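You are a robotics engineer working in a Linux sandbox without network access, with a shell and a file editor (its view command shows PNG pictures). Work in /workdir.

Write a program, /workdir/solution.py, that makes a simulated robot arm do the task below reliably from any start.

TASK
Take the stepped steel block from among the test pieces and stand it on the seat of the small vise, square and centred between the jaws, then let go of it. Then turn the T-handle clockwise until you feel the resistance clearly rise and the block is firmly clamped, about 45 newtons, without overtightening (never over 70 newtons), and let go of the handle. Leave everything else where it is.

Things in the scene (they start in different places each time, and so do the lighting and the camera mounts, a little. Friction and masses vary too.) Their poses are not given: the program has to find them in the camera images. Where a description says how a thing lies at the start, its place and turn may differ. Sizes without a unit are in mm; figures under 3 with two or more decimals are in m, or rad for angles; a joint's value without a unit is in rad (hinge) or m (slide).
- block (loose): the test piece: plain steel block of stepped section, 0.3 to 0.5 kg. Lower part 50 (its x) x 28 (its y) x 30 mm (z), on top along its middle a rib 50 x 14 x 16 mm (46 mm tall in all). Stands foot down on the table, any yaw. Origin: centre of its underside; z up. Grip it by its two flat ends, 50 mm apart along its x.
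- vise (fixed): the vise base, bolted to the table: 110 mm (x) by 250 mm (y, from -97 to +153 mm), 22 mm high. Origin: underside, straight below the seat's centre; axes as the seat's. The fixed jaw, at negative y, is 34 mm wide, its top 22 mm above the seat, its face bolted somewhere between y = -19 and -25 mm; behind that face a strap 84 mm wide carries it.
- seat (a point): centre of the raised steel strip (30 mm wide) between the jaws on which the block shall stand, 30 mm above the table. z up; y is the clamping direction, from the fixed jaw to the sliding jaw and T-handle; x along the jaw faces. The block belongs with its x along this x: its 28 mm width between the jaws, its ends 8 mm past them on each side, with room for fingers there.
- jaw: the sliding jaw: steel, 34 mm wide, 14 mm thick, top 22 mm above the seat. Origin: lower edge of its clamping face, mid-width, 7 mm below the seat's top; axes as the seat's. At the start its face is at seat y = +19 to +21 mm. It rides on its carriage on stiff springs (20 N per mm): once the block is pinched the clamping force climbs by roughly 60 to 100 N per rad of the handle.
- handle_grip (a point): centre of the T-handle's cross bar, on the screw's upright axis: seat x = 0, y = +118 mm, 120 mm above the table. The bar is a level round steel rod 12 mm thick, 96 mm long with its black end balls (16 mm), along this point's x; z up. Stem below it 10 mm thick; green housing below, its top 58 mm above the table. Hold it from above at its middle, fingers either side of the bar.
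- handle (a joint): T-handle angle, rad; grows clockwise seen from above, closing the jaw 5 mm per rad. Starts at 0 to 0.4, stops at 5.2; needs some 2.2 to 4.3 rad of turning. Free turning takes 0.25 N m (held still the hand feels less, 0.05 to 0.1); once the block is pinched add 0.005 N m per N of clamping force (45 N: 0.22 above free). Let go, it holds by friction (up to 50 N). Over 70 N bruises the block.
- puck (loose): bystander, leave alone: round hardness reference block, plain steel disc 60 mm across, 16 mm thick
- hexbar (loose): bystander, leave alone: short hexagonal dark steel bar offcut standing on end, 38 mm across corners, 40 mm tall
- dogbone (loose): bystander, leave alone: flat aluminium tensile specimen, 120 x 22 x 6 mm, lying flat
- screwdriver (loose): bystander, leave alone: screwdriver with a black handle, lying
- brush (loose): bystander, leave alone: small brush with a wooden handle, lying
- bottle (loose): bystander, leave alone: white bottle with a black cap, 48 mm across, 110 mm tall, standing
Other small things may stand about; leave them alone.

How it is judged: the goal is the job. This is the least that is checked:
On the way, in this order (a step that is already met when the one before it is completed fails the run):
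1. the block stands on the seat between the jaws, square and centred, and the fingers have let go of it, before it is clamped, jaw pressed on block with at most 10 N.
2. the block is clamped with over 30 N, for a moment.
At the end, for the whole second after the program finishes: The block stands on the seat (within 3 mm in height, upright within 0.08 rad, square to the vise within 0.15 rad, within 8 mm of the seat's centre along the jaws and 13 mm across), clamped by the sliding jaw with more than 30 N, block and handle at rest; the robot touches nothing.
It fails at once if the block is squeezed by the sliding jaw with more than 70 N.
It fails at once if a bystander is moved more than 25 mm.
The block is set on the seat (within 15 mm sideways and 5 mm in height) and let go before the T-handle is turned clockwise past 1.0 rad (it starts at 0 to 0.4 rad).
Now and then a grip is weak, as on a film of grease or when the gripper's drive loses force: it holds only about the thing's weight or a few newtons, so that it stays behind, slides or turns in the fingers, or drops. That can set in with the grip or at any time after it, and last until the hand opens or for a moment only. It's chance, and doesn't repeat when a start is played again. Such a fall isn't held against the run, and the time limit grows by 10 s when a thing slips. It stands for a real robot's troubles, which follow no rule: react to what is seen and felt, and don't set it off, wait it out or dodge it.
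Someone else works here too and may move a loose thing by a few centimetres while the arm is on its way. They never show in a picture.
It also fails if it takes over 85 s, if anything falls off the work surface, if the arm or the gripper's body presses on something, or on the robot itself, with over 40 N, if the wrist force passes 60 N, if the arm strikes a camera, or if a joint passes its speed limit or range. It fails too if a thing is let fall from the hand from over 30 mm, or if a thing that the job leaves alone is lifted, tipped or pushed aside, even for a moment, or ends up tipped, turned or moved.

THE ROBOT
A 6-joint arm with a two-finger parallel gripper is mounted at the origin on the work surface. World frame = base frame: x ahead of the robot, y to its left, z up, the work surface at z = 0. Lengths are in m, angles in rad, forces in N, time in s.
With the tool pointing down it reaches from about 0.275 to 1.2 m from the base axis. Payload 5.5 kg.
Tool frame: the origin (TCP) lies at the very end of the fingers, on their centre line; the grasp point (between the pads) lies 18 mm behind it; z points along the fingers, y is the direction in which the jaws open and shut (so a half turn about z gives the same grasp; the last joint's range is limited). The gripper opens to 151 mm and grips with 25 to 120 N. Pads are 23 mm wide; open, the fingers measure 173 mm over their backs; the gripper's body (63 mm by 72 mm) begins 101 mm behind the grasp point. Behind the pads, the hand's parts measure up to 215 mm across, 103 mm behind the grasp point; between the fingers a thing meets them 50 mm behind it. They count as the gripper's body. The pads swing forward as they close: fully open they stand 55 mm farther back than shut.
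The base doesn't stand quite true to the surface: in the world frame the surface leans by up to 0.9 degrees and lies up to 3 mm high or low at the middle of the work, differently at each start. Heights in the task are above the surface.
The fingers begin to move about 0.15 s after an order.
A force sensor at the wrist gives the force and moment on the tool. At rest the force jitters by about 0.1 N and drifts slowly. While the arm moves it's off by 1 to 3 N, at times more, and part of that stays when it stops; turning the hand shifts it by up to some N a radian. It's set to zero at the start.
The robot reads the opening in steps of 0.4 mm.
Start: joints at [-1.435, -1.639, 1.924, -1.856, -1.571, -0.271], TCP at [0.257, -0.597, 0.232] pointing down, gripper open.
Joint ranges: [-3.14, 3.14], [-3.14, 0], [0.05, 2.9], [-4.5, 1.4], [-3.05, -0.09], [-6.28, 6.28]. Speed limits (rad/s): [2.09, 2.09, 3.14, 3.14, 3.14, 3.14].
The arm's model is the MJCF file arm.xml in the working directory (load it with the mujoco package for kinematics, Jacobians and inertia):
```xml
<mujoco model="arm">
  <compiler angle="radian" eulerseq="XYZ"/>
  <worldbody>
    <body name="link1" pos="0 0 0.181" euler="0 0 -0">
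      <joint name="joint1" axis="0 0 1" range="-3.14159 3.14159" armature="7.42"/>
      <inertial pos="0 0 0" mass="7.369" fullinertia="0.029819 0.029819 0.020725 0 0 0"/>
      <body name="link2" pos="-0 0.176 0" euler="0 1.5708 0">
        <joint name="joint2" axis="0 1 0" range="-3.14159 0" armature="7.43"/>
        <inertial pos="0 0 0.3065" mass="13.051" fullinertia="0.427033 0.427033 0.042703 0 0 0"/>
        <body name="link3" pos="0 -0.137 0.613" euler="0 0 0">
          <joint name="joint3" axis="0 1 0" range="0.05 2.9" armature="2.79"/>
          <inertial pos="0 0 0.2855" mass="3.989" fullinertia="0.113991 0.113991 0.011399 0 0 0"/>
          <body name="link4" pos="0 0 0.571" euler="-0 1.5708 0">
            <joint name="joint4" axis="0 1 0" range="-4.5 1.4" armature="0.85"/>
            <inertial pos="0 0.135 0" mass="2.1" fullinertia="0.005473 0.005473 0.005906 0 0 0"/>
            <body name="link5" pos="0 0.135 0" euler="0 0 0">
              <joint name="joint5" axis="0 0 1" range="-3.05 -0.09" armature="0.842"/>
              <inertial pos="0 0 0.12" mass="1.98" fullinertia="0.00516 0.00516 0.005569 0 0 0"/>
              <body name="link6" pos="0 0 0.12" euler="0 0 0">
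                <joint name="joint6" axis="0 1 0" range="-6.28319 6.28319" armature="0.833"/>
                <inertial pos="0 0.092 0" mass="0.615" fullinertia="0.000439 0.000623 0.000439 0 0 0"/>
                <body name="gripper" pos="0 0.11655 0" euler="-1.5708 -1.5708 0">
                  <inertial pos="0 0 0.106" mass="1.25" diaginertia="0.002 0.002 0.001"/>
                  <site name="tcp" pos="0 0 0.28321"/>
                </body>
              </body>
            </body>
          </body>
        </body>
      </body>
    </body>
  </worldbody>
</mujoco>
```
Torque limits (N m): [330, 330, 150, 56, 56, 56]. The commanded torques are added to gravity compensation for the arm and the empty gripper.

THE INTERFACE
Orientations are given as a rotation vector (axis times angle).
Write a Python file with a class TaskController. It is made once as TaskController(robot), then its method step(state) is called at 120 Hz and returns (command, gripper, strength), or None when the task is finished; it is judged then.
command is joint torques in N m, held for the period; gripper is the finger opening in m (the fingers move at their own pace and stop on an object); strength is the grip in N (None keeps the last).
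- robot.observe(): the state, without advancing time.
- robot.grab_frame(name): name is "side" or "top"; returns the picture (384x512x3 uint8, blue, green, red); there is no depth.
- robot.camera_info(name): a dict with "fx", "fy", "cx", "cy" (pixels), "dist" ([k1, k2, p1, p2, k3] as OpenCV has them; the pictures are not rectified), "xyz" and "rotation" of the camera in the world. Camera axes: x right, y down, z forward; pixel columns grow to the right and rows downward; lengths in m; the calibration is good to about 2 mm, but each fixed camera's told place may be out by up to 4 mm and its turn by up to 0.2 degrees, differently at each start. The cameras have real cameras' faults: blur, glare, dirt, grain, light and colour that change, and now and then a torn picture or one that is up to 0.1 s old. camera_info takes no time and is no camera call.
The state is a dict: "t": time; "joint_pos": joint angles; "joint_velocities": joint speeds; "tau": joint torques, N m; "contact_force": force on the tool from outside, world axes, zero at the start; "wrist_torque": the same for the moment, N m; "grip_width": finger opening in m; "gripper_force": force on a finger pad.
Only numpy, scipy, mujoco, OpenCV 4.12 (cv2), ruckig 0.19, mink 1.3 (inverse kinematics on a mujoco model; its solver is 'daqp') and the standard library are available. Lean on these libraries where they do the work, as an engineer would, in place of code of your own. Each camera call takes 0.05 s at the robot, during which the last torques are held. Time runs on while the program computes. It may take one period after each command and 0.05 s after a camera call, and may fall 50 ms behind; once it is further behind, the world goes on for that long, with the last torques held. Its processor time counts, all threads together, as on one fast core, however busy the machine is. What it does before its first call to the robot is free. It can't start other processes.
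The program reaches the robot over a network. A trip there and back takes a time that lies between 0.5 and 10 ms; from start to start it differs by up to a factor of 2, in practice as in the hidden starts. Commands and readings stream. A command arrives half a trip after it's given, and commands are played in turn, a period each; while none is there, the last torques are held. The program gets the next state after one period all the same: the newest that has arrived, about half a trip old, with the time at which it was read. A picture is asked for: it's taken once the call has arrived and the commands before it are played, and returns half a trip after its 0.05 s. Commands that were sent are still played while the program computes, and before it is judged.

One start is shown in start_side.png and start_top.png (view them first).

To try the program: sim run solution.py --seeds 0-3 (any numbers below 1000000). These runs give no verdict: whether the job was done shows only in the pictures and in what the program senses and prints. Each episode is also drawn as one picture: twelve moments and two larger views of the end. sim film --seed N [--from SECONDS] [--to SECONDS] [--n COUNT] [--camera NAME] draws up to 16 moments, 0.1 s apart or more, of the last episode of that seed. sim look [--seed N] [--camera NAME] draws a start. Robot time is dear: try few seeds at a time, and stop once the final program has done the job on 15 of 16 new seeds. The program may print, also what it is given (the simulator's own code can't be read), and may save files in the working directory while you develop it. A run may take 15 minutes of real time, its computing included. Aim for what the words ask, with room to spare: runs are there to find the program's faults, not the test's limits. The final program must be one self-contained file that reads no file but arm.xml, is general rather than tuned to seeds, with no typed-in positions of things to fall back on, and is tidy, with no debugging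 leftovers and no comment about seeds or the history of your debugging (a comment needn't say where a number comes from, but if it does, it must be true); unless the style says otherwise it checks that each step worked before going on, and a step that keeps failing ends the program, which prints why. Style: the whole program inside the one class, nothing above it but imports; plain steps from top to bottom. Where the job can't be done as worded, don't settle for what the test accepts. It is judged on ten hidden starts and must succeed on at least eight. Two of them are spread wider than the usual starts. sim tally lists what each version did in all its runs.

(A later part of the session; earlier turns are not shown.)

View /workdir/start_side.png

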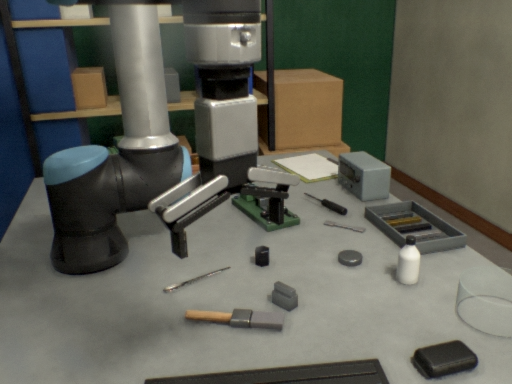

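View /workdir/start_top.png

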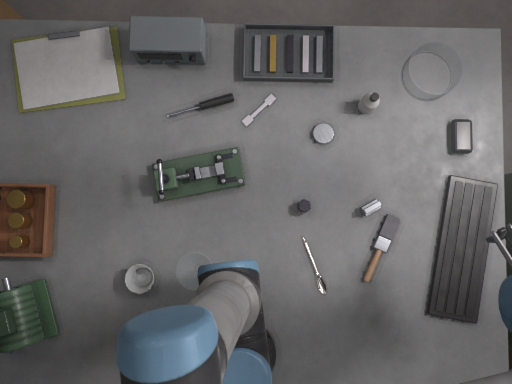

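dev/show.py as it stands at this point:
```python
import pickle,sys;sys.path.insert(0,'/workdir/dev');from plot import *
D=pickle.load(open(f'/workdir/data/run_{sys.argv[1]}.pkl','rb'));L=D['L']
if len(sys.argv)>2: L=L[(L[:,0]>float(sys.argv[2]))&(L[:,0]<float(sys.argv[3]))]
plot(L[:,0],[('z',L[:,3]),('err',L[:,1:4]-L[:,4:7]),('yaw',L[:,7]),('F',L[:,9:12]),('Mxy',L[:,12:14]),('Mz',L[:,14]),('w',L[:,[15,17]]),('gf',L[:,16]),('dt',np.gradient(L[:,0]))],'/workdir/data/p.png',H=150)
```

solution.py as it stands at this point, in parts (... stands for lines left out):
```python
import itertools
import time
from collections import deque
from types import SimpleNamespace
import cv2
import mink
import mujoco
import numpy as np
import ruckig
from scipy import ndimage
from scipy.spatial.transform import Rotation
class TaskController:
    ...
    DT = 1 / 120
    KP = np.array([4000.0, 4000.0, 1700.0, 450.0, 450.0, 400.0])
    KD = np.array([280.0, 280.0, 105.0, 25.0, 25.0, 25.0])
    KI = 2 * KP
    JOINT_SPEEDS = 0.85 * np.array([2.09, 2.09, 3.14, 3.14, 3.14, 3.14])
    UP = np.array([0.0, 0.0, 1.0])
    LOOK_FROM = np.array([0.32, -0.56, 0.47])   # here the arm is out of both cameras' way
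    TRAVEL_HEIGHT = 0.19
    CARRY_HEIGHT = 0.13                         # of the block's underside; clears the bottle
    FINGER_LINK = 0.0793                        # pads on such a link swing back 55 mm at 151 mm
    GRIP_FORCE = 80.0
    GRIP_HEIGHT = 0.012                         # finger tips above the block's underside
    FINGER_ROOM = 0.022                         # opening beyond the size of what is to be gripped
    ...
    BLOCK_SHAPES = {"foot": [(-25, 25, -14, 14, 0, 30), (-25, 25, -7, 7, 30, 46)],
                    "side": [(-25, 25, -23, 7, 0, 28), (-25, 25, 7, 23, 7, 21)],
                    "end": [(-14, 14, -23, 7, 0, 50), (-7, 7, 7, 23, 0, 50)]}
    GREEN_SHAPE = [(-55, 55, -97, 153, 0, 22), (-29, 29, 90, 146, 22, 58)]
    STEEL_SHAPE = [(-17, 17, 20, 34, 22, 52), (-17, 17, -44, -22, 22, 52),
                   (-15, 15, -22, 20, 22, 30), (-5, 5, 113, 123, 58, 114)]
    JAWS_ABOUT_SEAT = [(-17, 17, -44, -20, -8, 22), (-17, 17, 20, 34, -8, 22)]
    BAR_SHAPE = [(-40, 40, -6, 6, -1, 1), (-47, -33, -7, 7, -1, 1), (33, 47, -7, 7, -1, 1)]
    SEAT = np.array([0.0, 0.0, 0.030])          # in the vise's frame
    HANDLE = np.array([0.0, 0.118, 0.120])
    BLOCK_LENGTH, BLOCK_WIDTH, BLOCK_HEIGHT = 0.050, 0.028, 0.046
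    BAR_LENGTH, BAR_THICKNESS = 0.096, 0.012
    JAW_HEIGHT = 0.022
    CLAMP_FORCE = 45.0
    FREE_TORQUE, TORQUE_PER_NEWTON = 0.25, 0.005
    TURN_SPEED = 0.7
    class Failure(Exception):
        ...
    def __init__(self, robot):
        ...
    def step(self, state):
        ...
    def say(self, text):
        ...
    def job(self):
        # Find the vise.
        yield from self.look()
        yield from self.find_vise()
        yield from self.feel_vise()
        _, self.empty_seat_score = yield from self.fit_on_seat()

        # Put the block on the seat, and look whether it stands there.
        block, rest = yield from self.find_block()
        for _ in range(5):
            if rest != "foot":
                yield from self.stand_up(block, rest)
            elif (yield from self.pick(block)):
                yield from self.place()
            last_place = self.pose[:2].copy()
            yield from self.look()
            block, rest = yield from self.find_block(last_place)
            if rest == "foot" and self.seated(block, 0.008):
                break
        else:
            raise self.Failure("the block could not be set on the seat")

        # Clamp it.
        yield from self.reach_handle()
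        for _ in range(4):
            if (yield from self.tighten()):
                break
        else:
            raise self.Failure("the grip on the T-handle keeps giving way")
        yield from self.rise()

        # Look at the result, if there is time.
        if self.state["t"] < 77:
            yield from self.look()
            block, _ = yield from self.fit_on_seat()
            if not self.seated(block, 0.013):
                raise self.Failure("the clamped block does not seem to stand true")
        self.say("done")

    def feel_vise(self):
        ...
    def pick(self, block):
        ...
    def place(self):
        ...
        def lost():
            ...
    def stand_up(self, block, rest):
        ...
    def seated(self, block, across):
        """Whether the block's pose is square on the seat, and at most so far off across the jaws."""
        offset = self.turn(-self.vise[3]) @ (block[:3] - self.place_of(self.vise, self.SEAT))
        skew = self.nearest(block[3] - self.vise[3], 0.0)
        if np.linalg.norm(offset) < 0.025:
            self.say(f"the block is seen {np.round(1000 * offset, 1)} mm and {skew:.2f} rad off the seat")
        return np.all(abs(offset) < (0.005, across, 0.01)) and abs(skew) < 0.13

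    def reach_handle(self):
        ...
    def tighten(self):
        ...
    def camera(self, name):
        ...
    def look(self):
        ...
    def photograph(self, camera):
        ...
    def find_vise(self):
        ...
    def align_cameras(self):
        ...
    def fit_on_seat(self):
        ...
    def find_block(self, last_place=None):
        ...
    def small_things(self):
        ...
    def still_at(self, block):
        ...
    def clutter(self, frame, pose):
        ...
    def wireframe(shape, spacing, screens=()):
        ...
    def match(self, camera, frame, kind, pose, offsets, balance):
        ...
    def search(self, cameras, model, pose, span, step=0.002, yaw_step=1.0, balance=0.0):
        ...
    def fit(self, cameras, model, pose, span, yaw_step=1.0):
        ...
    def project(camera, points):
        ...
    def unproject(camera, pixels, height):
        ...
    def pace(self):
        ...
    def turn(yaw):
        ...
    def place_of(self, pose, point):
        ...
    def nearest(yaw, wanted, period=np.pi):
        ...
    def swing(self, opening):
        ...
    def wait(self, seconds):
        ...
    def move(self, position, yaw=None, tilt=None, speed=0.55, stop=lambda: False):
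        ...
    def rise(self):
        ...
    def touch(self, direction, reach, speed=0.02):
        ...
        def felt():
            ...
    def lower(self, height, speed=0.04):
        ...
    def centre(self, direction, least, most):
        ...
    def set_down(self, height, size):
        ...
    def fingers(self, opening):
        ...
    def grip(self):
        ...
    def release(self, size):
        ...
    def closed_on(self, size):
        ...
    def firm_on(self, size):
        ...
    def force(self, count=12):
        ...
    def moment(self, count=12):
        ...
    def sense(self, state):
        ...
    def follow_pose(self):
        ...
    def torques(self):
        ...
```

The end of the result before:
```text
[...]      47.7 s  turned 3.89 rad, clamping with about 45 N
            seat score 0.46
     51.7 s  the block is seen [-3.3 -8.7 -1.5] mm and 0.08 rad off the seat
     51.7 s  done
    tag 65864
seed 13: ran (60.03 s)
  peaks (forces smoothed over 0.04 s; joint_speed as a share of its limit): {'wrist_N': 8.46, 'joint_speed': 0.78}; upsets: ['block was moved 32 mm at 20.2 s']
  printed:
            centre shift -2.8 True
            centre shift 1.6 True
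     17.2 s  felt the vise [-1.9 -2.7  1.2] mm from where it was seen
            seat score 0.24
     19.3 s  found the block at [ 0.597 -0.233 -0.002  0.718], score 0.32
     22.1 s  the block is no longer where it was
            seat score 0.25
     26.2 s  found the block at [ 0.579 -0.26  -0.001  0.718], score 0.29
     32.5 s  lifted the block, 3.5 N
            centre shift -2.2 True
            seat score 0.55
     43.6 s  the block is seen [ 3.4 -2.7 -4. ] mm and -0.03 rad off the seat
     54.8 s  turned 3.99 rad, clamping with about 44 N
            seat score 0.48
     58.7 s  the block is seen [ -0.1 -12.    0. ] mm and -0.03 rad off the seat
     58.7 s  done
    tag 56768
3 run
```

```bash
cd /workdir; sed -i 's/self.seated(block, 0.013)/self.seated(block, 0.015)/; s/(0.005, across, 0.01)/(0.006, across, 0.01)/' solution.py
cat > dev/fault.py <<'E'

_Logged=TaskController
class TaskController(_Logged):
    n=0; t0=None; hs=0
    def place(s):
        s.n+=1
        if s.n==1 and 'drop' in MODE: s.t0=s.state['t']
        yield from super().place()
    def pick(s,block):
        if 'off' in MODE and s.n==0:
            def yes(b):
                yield
                return True
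            s.still_at=yes; block=block.copy(); block[:3]+=s.turn(block[3])[:,1]*OFF
        return (yield from super().pick(block))
    def step(s,st):
        st=dict(st)
        if 'handle' in MODE and s.hs<2 and s.turned>HS[s.hs]:
            st['gripper_force']=10.0
            if st['grip_width']>0.02: s.hs+=1
        out=super().step(st)
        if out and s.t0 and 0.5<st['t']-s.t0<1.1: out=(out[0],0.0505,out[2])
        return out
E
mk(){ (cat solution.py dev/wrap.py; echo "$3"; cat dev/$2.py) > dev/$1.py; }
mk t1 tip "MODE='side'"; mk t2 tip "MODE='end'"; mk t3 fault "MODE='off handle';OFF=0.010;HS=(1.0,3.05)"; mk t4 fault "MODE='drop'"
sim run dev/t1.py --seeds 7; sim run dev/t2.py --seeds 5; sim run dev/t3.py --seeds 6; sim run dev/t4.py --seeds 10
```

```text
seed 7: ran (77.77 s)
  peaks (forces smoothed over 0.04 s; joint_speed as a share of its limit): {'wrist_N': 12.69, 'joint_speed': 0.74}
  printed:
            centre shift -1.2 True
            centre shift 1.1 True
     16.1 s  felt the vise [-1.5 -0.4  4.9] mm from where it was seen
            seat score 0.19
     17.7 s  found the block at [ 0.398 -0.291 -0.002  0.307], score 0.32
            seat score 0.19
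     23.6 s  found the block at [ 0.398 -0.292 -0.001  0.307], score 0.32
     32.8 s  LAID
            seat score 0.18
     37.7 s  found the block at [ 0.491 -0.306  0.004 -0.321], score 0.17
     37.7 s  the block lies on its end; standing it up
            seat score 0.19
     47.6 s  found the block at [ 0.49  -0.304  0.005 -0.299], score 0.18
     47.6 s  the block lies on its end; standing it up
            seat score 0.18
     57.4 s  found the block at [ 0.492 -0.301  0.002 -0.479], score 0.18
     57.4 s  the block lies on its end; standing it up
            seat score 0.19
     67.0 s  found the block at [ 0.489 -0.303  0.005 -0.344], score 0.17
     67.0 s  the block lies on its end; standing it up
            seat score 0.18
     76.5 s  stopped: the block was not found
    tag 40014
seed 7 drawn, picture: /workdir/pics/film_36_7.png
1 run
seed 5: stopped at 29.66 s: the force at the wrist passed 60 N (29.66 s)
  peaks (forces smoothed over 0.04 s; joint_speed as a share of its limit): {'wrist_N': 60.27, 'joint_speed': 0.64}
  printed:
            centre shift -3.1 True
            centre shift -0.8 True
     16.6 s  felt the vise [ 0.2 -3.2  3.5] mm from where it was seen
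            seat score 0.25
     18.1 s  found the block at [ 0.392 -0.24  -0.005  0.217], score 0.33
            seat score 0.27
     24.1 s  found the block at [ 0.392 -0.24  -0.005  0.217], score 0.33
    tag 22250
seed 5 drawn, picture: /workdir/pics/film_37_5.png
1 run
seed 6: ran (57.02 s)
  peaks (forces smoothed over 0.04 s; joint_speed as a share of its limit): {'wrist_N': 13.38, 'joint_speed': 0.8}
  printed:
            centre shift 1.9 True
            centre shift -2.0 True
     16.7 s  felt the vise [2.4 1.4 2.3] mm from where it was seen
            seat score 0.21
     18.3 s  found the block at [ 0.414 -0.326  0.003  0.262], score 0.31
     24.5 s  lifted the block, 4.0 N
     27.6 s  the block met something above the seat
     28.8 s  the block met something above the seat
            centre shift 2.7 True
            seat score 0.51
     38.0 s  the block is seen [ 1.6 -1.3  3.5] mm and 0.00 rad off the seat
     44.8 s  turned 1.03 rad, then the grip gave way
     49.7 s  turned 3.08 rad, then the grip gave way
     52.0 s  turned 3.28 rad, clamping with about 44 N
            seat score 0.46
     55.7 s  the block is seen [ 0.8 -7.5  0. ] mm and 0.03 rad off the seat
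     55.7 s  done
    tag 93072
seed 6 drawn, picture: /workdir/pics/film_38_6.png
1 run
seed 10: ran (33.26 s)
  peaks (forces smoothed over 0.04 s; joint_speed as a share of its limit): {'wrist_N': 8.85, 'joint_speed': 0.67}
  printed:
            centre shift -0.1 True
            centre shift -0.5 True
     16.6 s  felt the vise [ 0.5 -0.2  2.2] mm from where it was seen
            seat score 0.14
     18.2 s  found the block at [ 0.511 -0.377 -0.001  0.898], score 0.31
     25.0 s  lifted the block, 3.9 N
     26.5 s  the block slipped out of the fingers
            seat score 0.14
     32.0 s  stopped: the block was not found
    tag 06367
seed 10 drawn, picture: /workdir/pics/film_39_10.png
1 run
```

View /workdir/pics/film_36_7.png

View /workdir/pics/film_39_10.png

```bash
cd /workdir; sim film --seed 5 --from 26 --to 29.6 --n 12; python dev/show.py 22250 25 30
```

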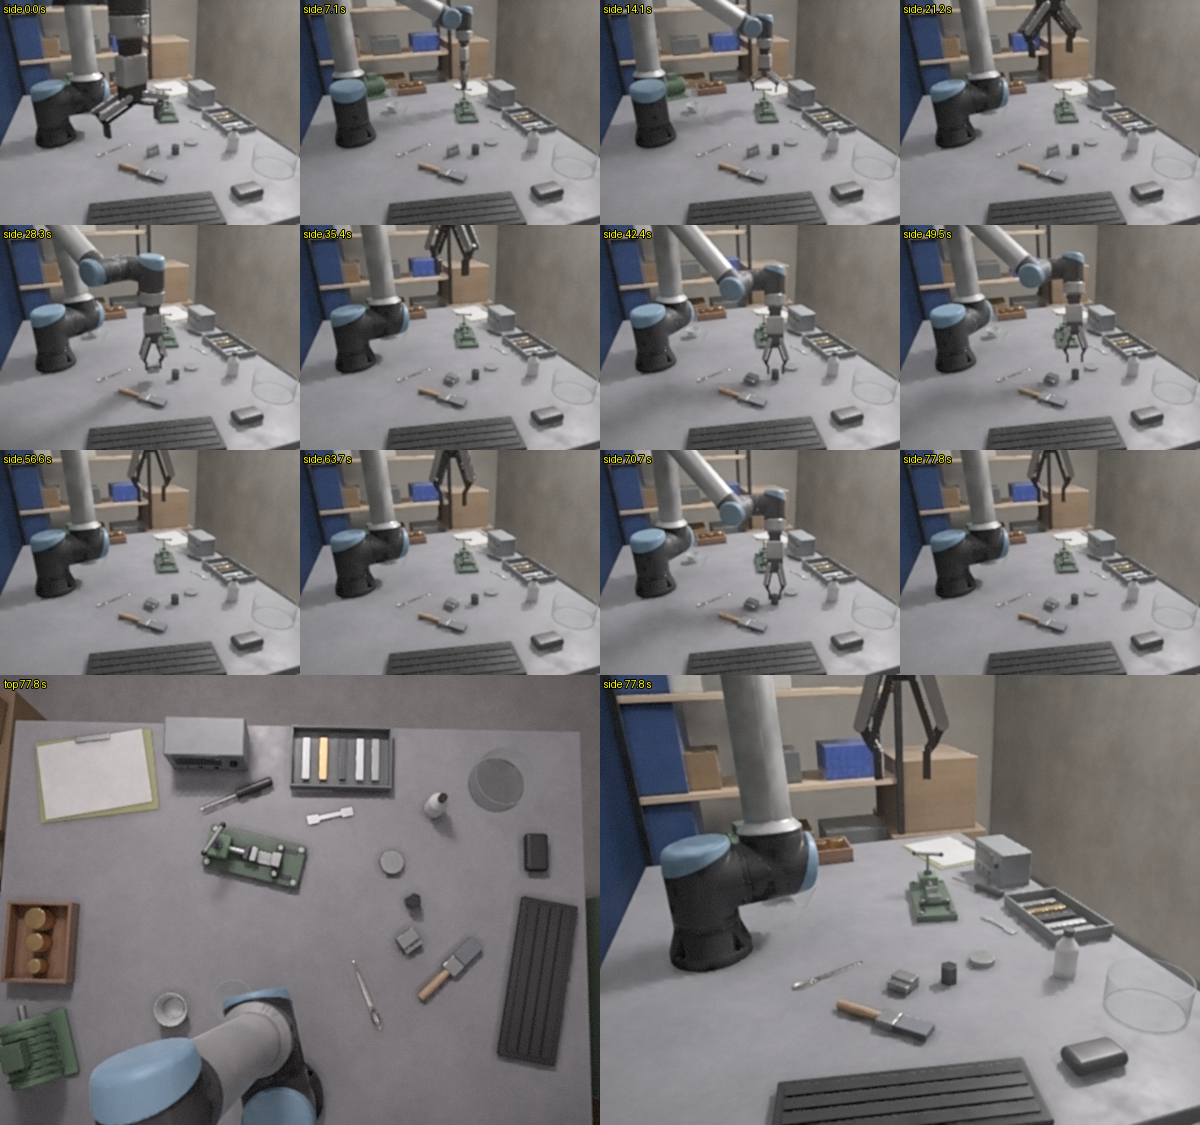

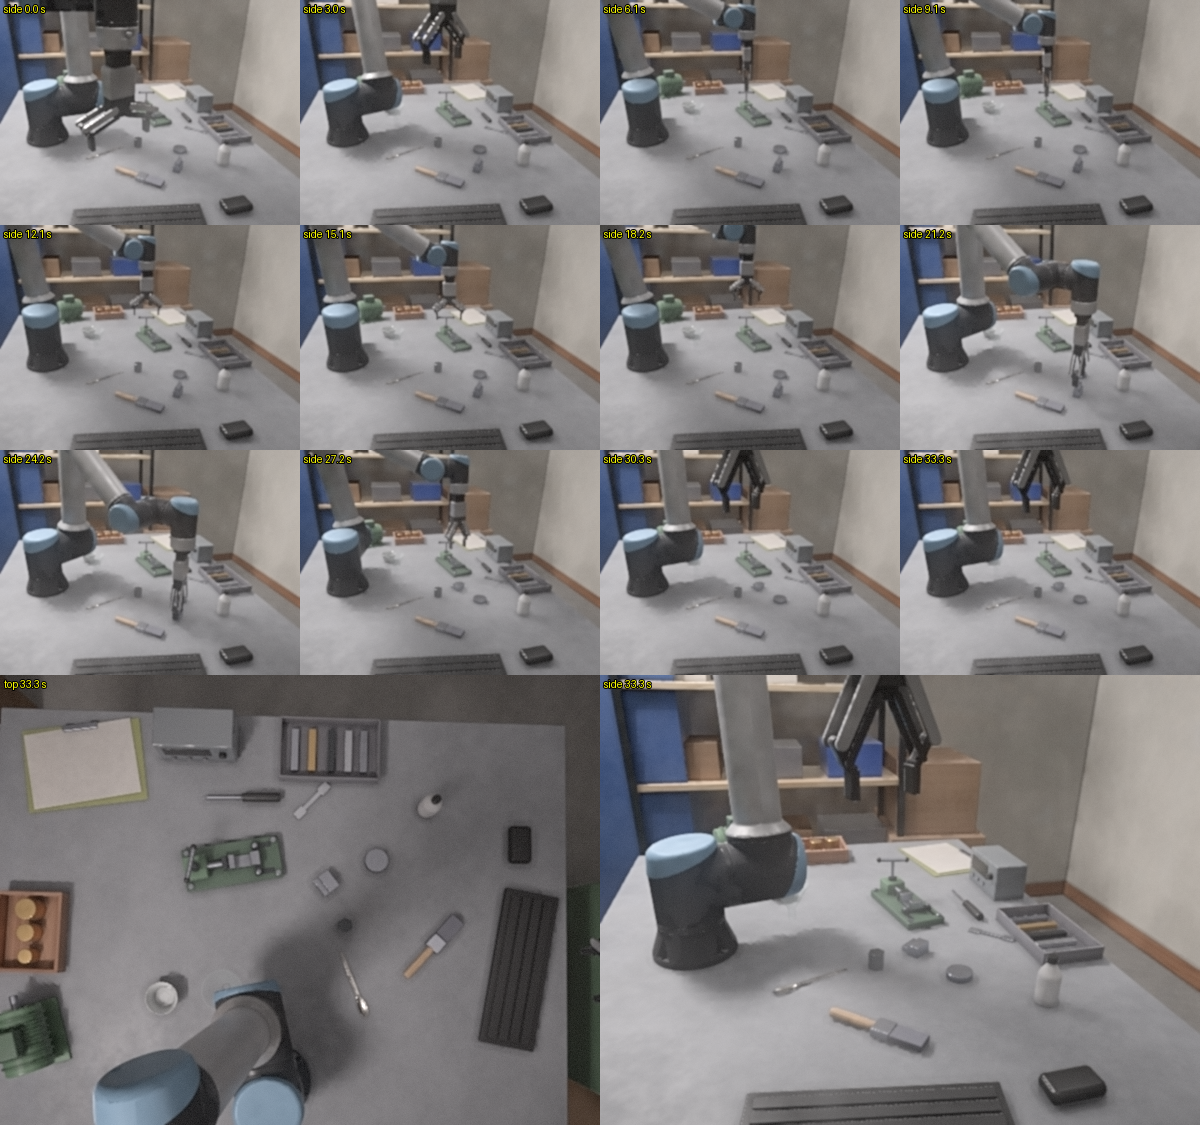

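```text
picture: /workdir/pics/part_0_5.png
```

View /workdir/pics/part_0_5.png

```bash
cd /workdir; cat > dev/off.py <<'E'
import pickle,sys,numpy as np,cv2,os
os.chdir('/workdir'); sys.path.insert(0,'/workdir')
np.set_printoptions(suppress=True,linewidth=200)
from solution import TaskController as T
def go(g):
    try:
        while True: next(g)
    except StopIteration as e: return e.value
class Rob:
    def __init__(s,D): s.D=D; s.q=[]
    def camera_info(s,n): return s.D['cams'][n]
    def observe(s): return dict(t=0,joint_pos=np.array([-1.435,-1.639,1.924,-1.856,-1.571,-.271]),contact_force=np.zeros(3),wrist_torque=np.zeros(3),grip_width=.15)
    def grab_frame(s,n): return s.q.pop(0)
def setup(tag):
    D=pickle.load(open(f'data/run_{tag}.pkl','rb')); c=T(Rob(D)); ev=D['ev'][-1]; c.top.eye,c.side.eye,c.vise=ev[2:5]
    F=D['frames']; c.looks=[k for k in range(0,len(F),3) if F[k][1]=='top']; c.F=F; c.D=D; return c
def shot(c,i):
    k=c.looks[i]; c.robot.q=[f[2] for f in c.F[k:k+6]]
    for cam,j in ((c.top,k),(c.side,k+3)):
        go(c.photograph(cam)); cam.im=cv2.remap(np.median([f[2] for f in c.F[j:j+3]],0).astype(np.uint8),*cam.maps,cv2.INTER_CUBIC)
def crop(c,frame,pose,h=32,f=4):
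    o=[]
    for cam in (c.top,c.side):
        ax=c.turn(pose[3]); sight=(cam.eye-pose[:3])@ax-frame.points
        hits=(frame.boxes+(2e-5,-2e-5)-frame.points[:,None,:,None])/sight[:,None,:,None]; a,b=hits.min(-1).max(-1),hits.max(-1).min(-1)
        uv=c.project(cam,frame.points[~((a<b)&(b>0)).any(1)]@ax.T+pose[:3]); m=uv.mean(0).astype(int)
        im=cv2.getRectSubPix(cam.im,(2*h+1,2*h+1),(float(m[0]),float(m[1])))[:-1,:-1]; im=cv2.resize(np.clip(im*(130/im.mean()),0,255).astype(np.uint8),None,fx=f,fy=f,interpolation=cv2.INTER_CUBIC)
        for q in (uv-m+h+.5)*f-.5: cv2.circle(im,tuple(np.round(q).astype(int)),1,(0,0,255),-1)
        o.append(im)
    return np.hstack(o)
E
cat > dev/o1.py <<'E'
from off import *
rows=[]
for tag,i,p in (('40014',2,(.4,-.3)),('06367',1,(.52,-.12))):
    c=setup(tag); shot(c,i); sp=go(c.small_things()); d=np.linalg.norm(sp[:,:2]-p,axis=1); print(tag,[(k,sp[k,:2].round(3)) for k in np.where(d<.13)[0]])
    s=sp[d.argmin()]; row=[]
    for rest,fr in c.block_frames.items():
        cams=[c.top,c.side]
        b,s0=go(c.search(cams,[(fr,'coarse')],np.r_[s,0],(.016,.016,.004,np.pi),.004,np.pi/12,balance=.7)); r=s0-.4*c.clutter(fr,b); b0=b.copy(); b[2]=c.vise[2]
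        b,s1=go(c.fit(cams,[(fr,'grey')],b,(.014,.014,.01,.36),.09)); s2=go(c.search(cams,[(fr,'grey')],b,(.004,0,0,0),balance=.7))[1]
        print(rest,b0.round(3),b.round(3),np.round([s0,r,s1,s2,s2-.4*c.clutter(fr,b)],2)); row.append(crop(c,fr,b))
    rows.append(np.hstack(row))
cv2.imwrite('data/z.png',np.vstack(rows))
E
python dev/o1.py
```

View /workdir/data/z.png

View /workdir/data/p.png

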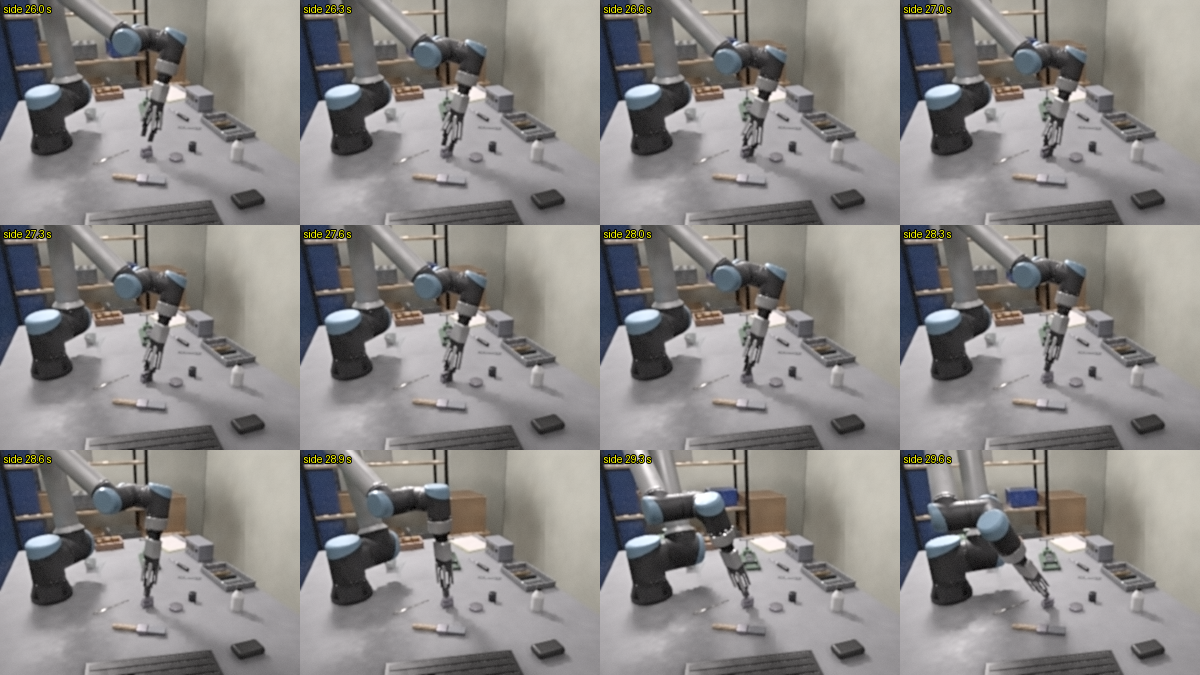

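```text
40014 [(np.int64(4), array([ 0.364, -0.308])), (np.int64(22), array([ 0.484, -0.3  ]))]
foot [ 0.364 -0.316  0.001 -0.785] [ 0.364 -0.32   0.002 -0.898] [0.21 0.08 0.32 0.23 0.09]
side [ 0.376 -0.312  0.001 -0.785] [ 0.376 -0.313 -0.002 -0.853] [0.24 0.08 0.36 0.31 0.15]
end [ 0.372 -0.316  0.001  0.524] [ 0.372 -0.317 -0.004  0.749] [0.21 0.05 0.26 0.25 0.09]
06367 [(np.int64(14), array([ 0.488, -0.112])), (np.int64(20), array([ 0.528, -0.148])), (np.int64(43), array([ 0.548, -0.228])), (np.int64(46), array([ 0.4  , -0.152]))]
foot [ 0.512 -0.132  0.002 -2.356] [ 0.512 -0.124 -0.001 -2.469] [ 0.2  -0.01  0.27  0.31  0.09]
side [ 0.516 -0.136 -0.002 -2.618] [ 0.514 -0.132  0.002 -2.528] [0.28 0.12 0.41 0.36 0.18]
end [ 0.516 -0.132  0.002 -0.785] [ 0.508 -0.124 -0.001 -0.808] [ 0.2  -0.01  0.3   0.3   0.08]
```

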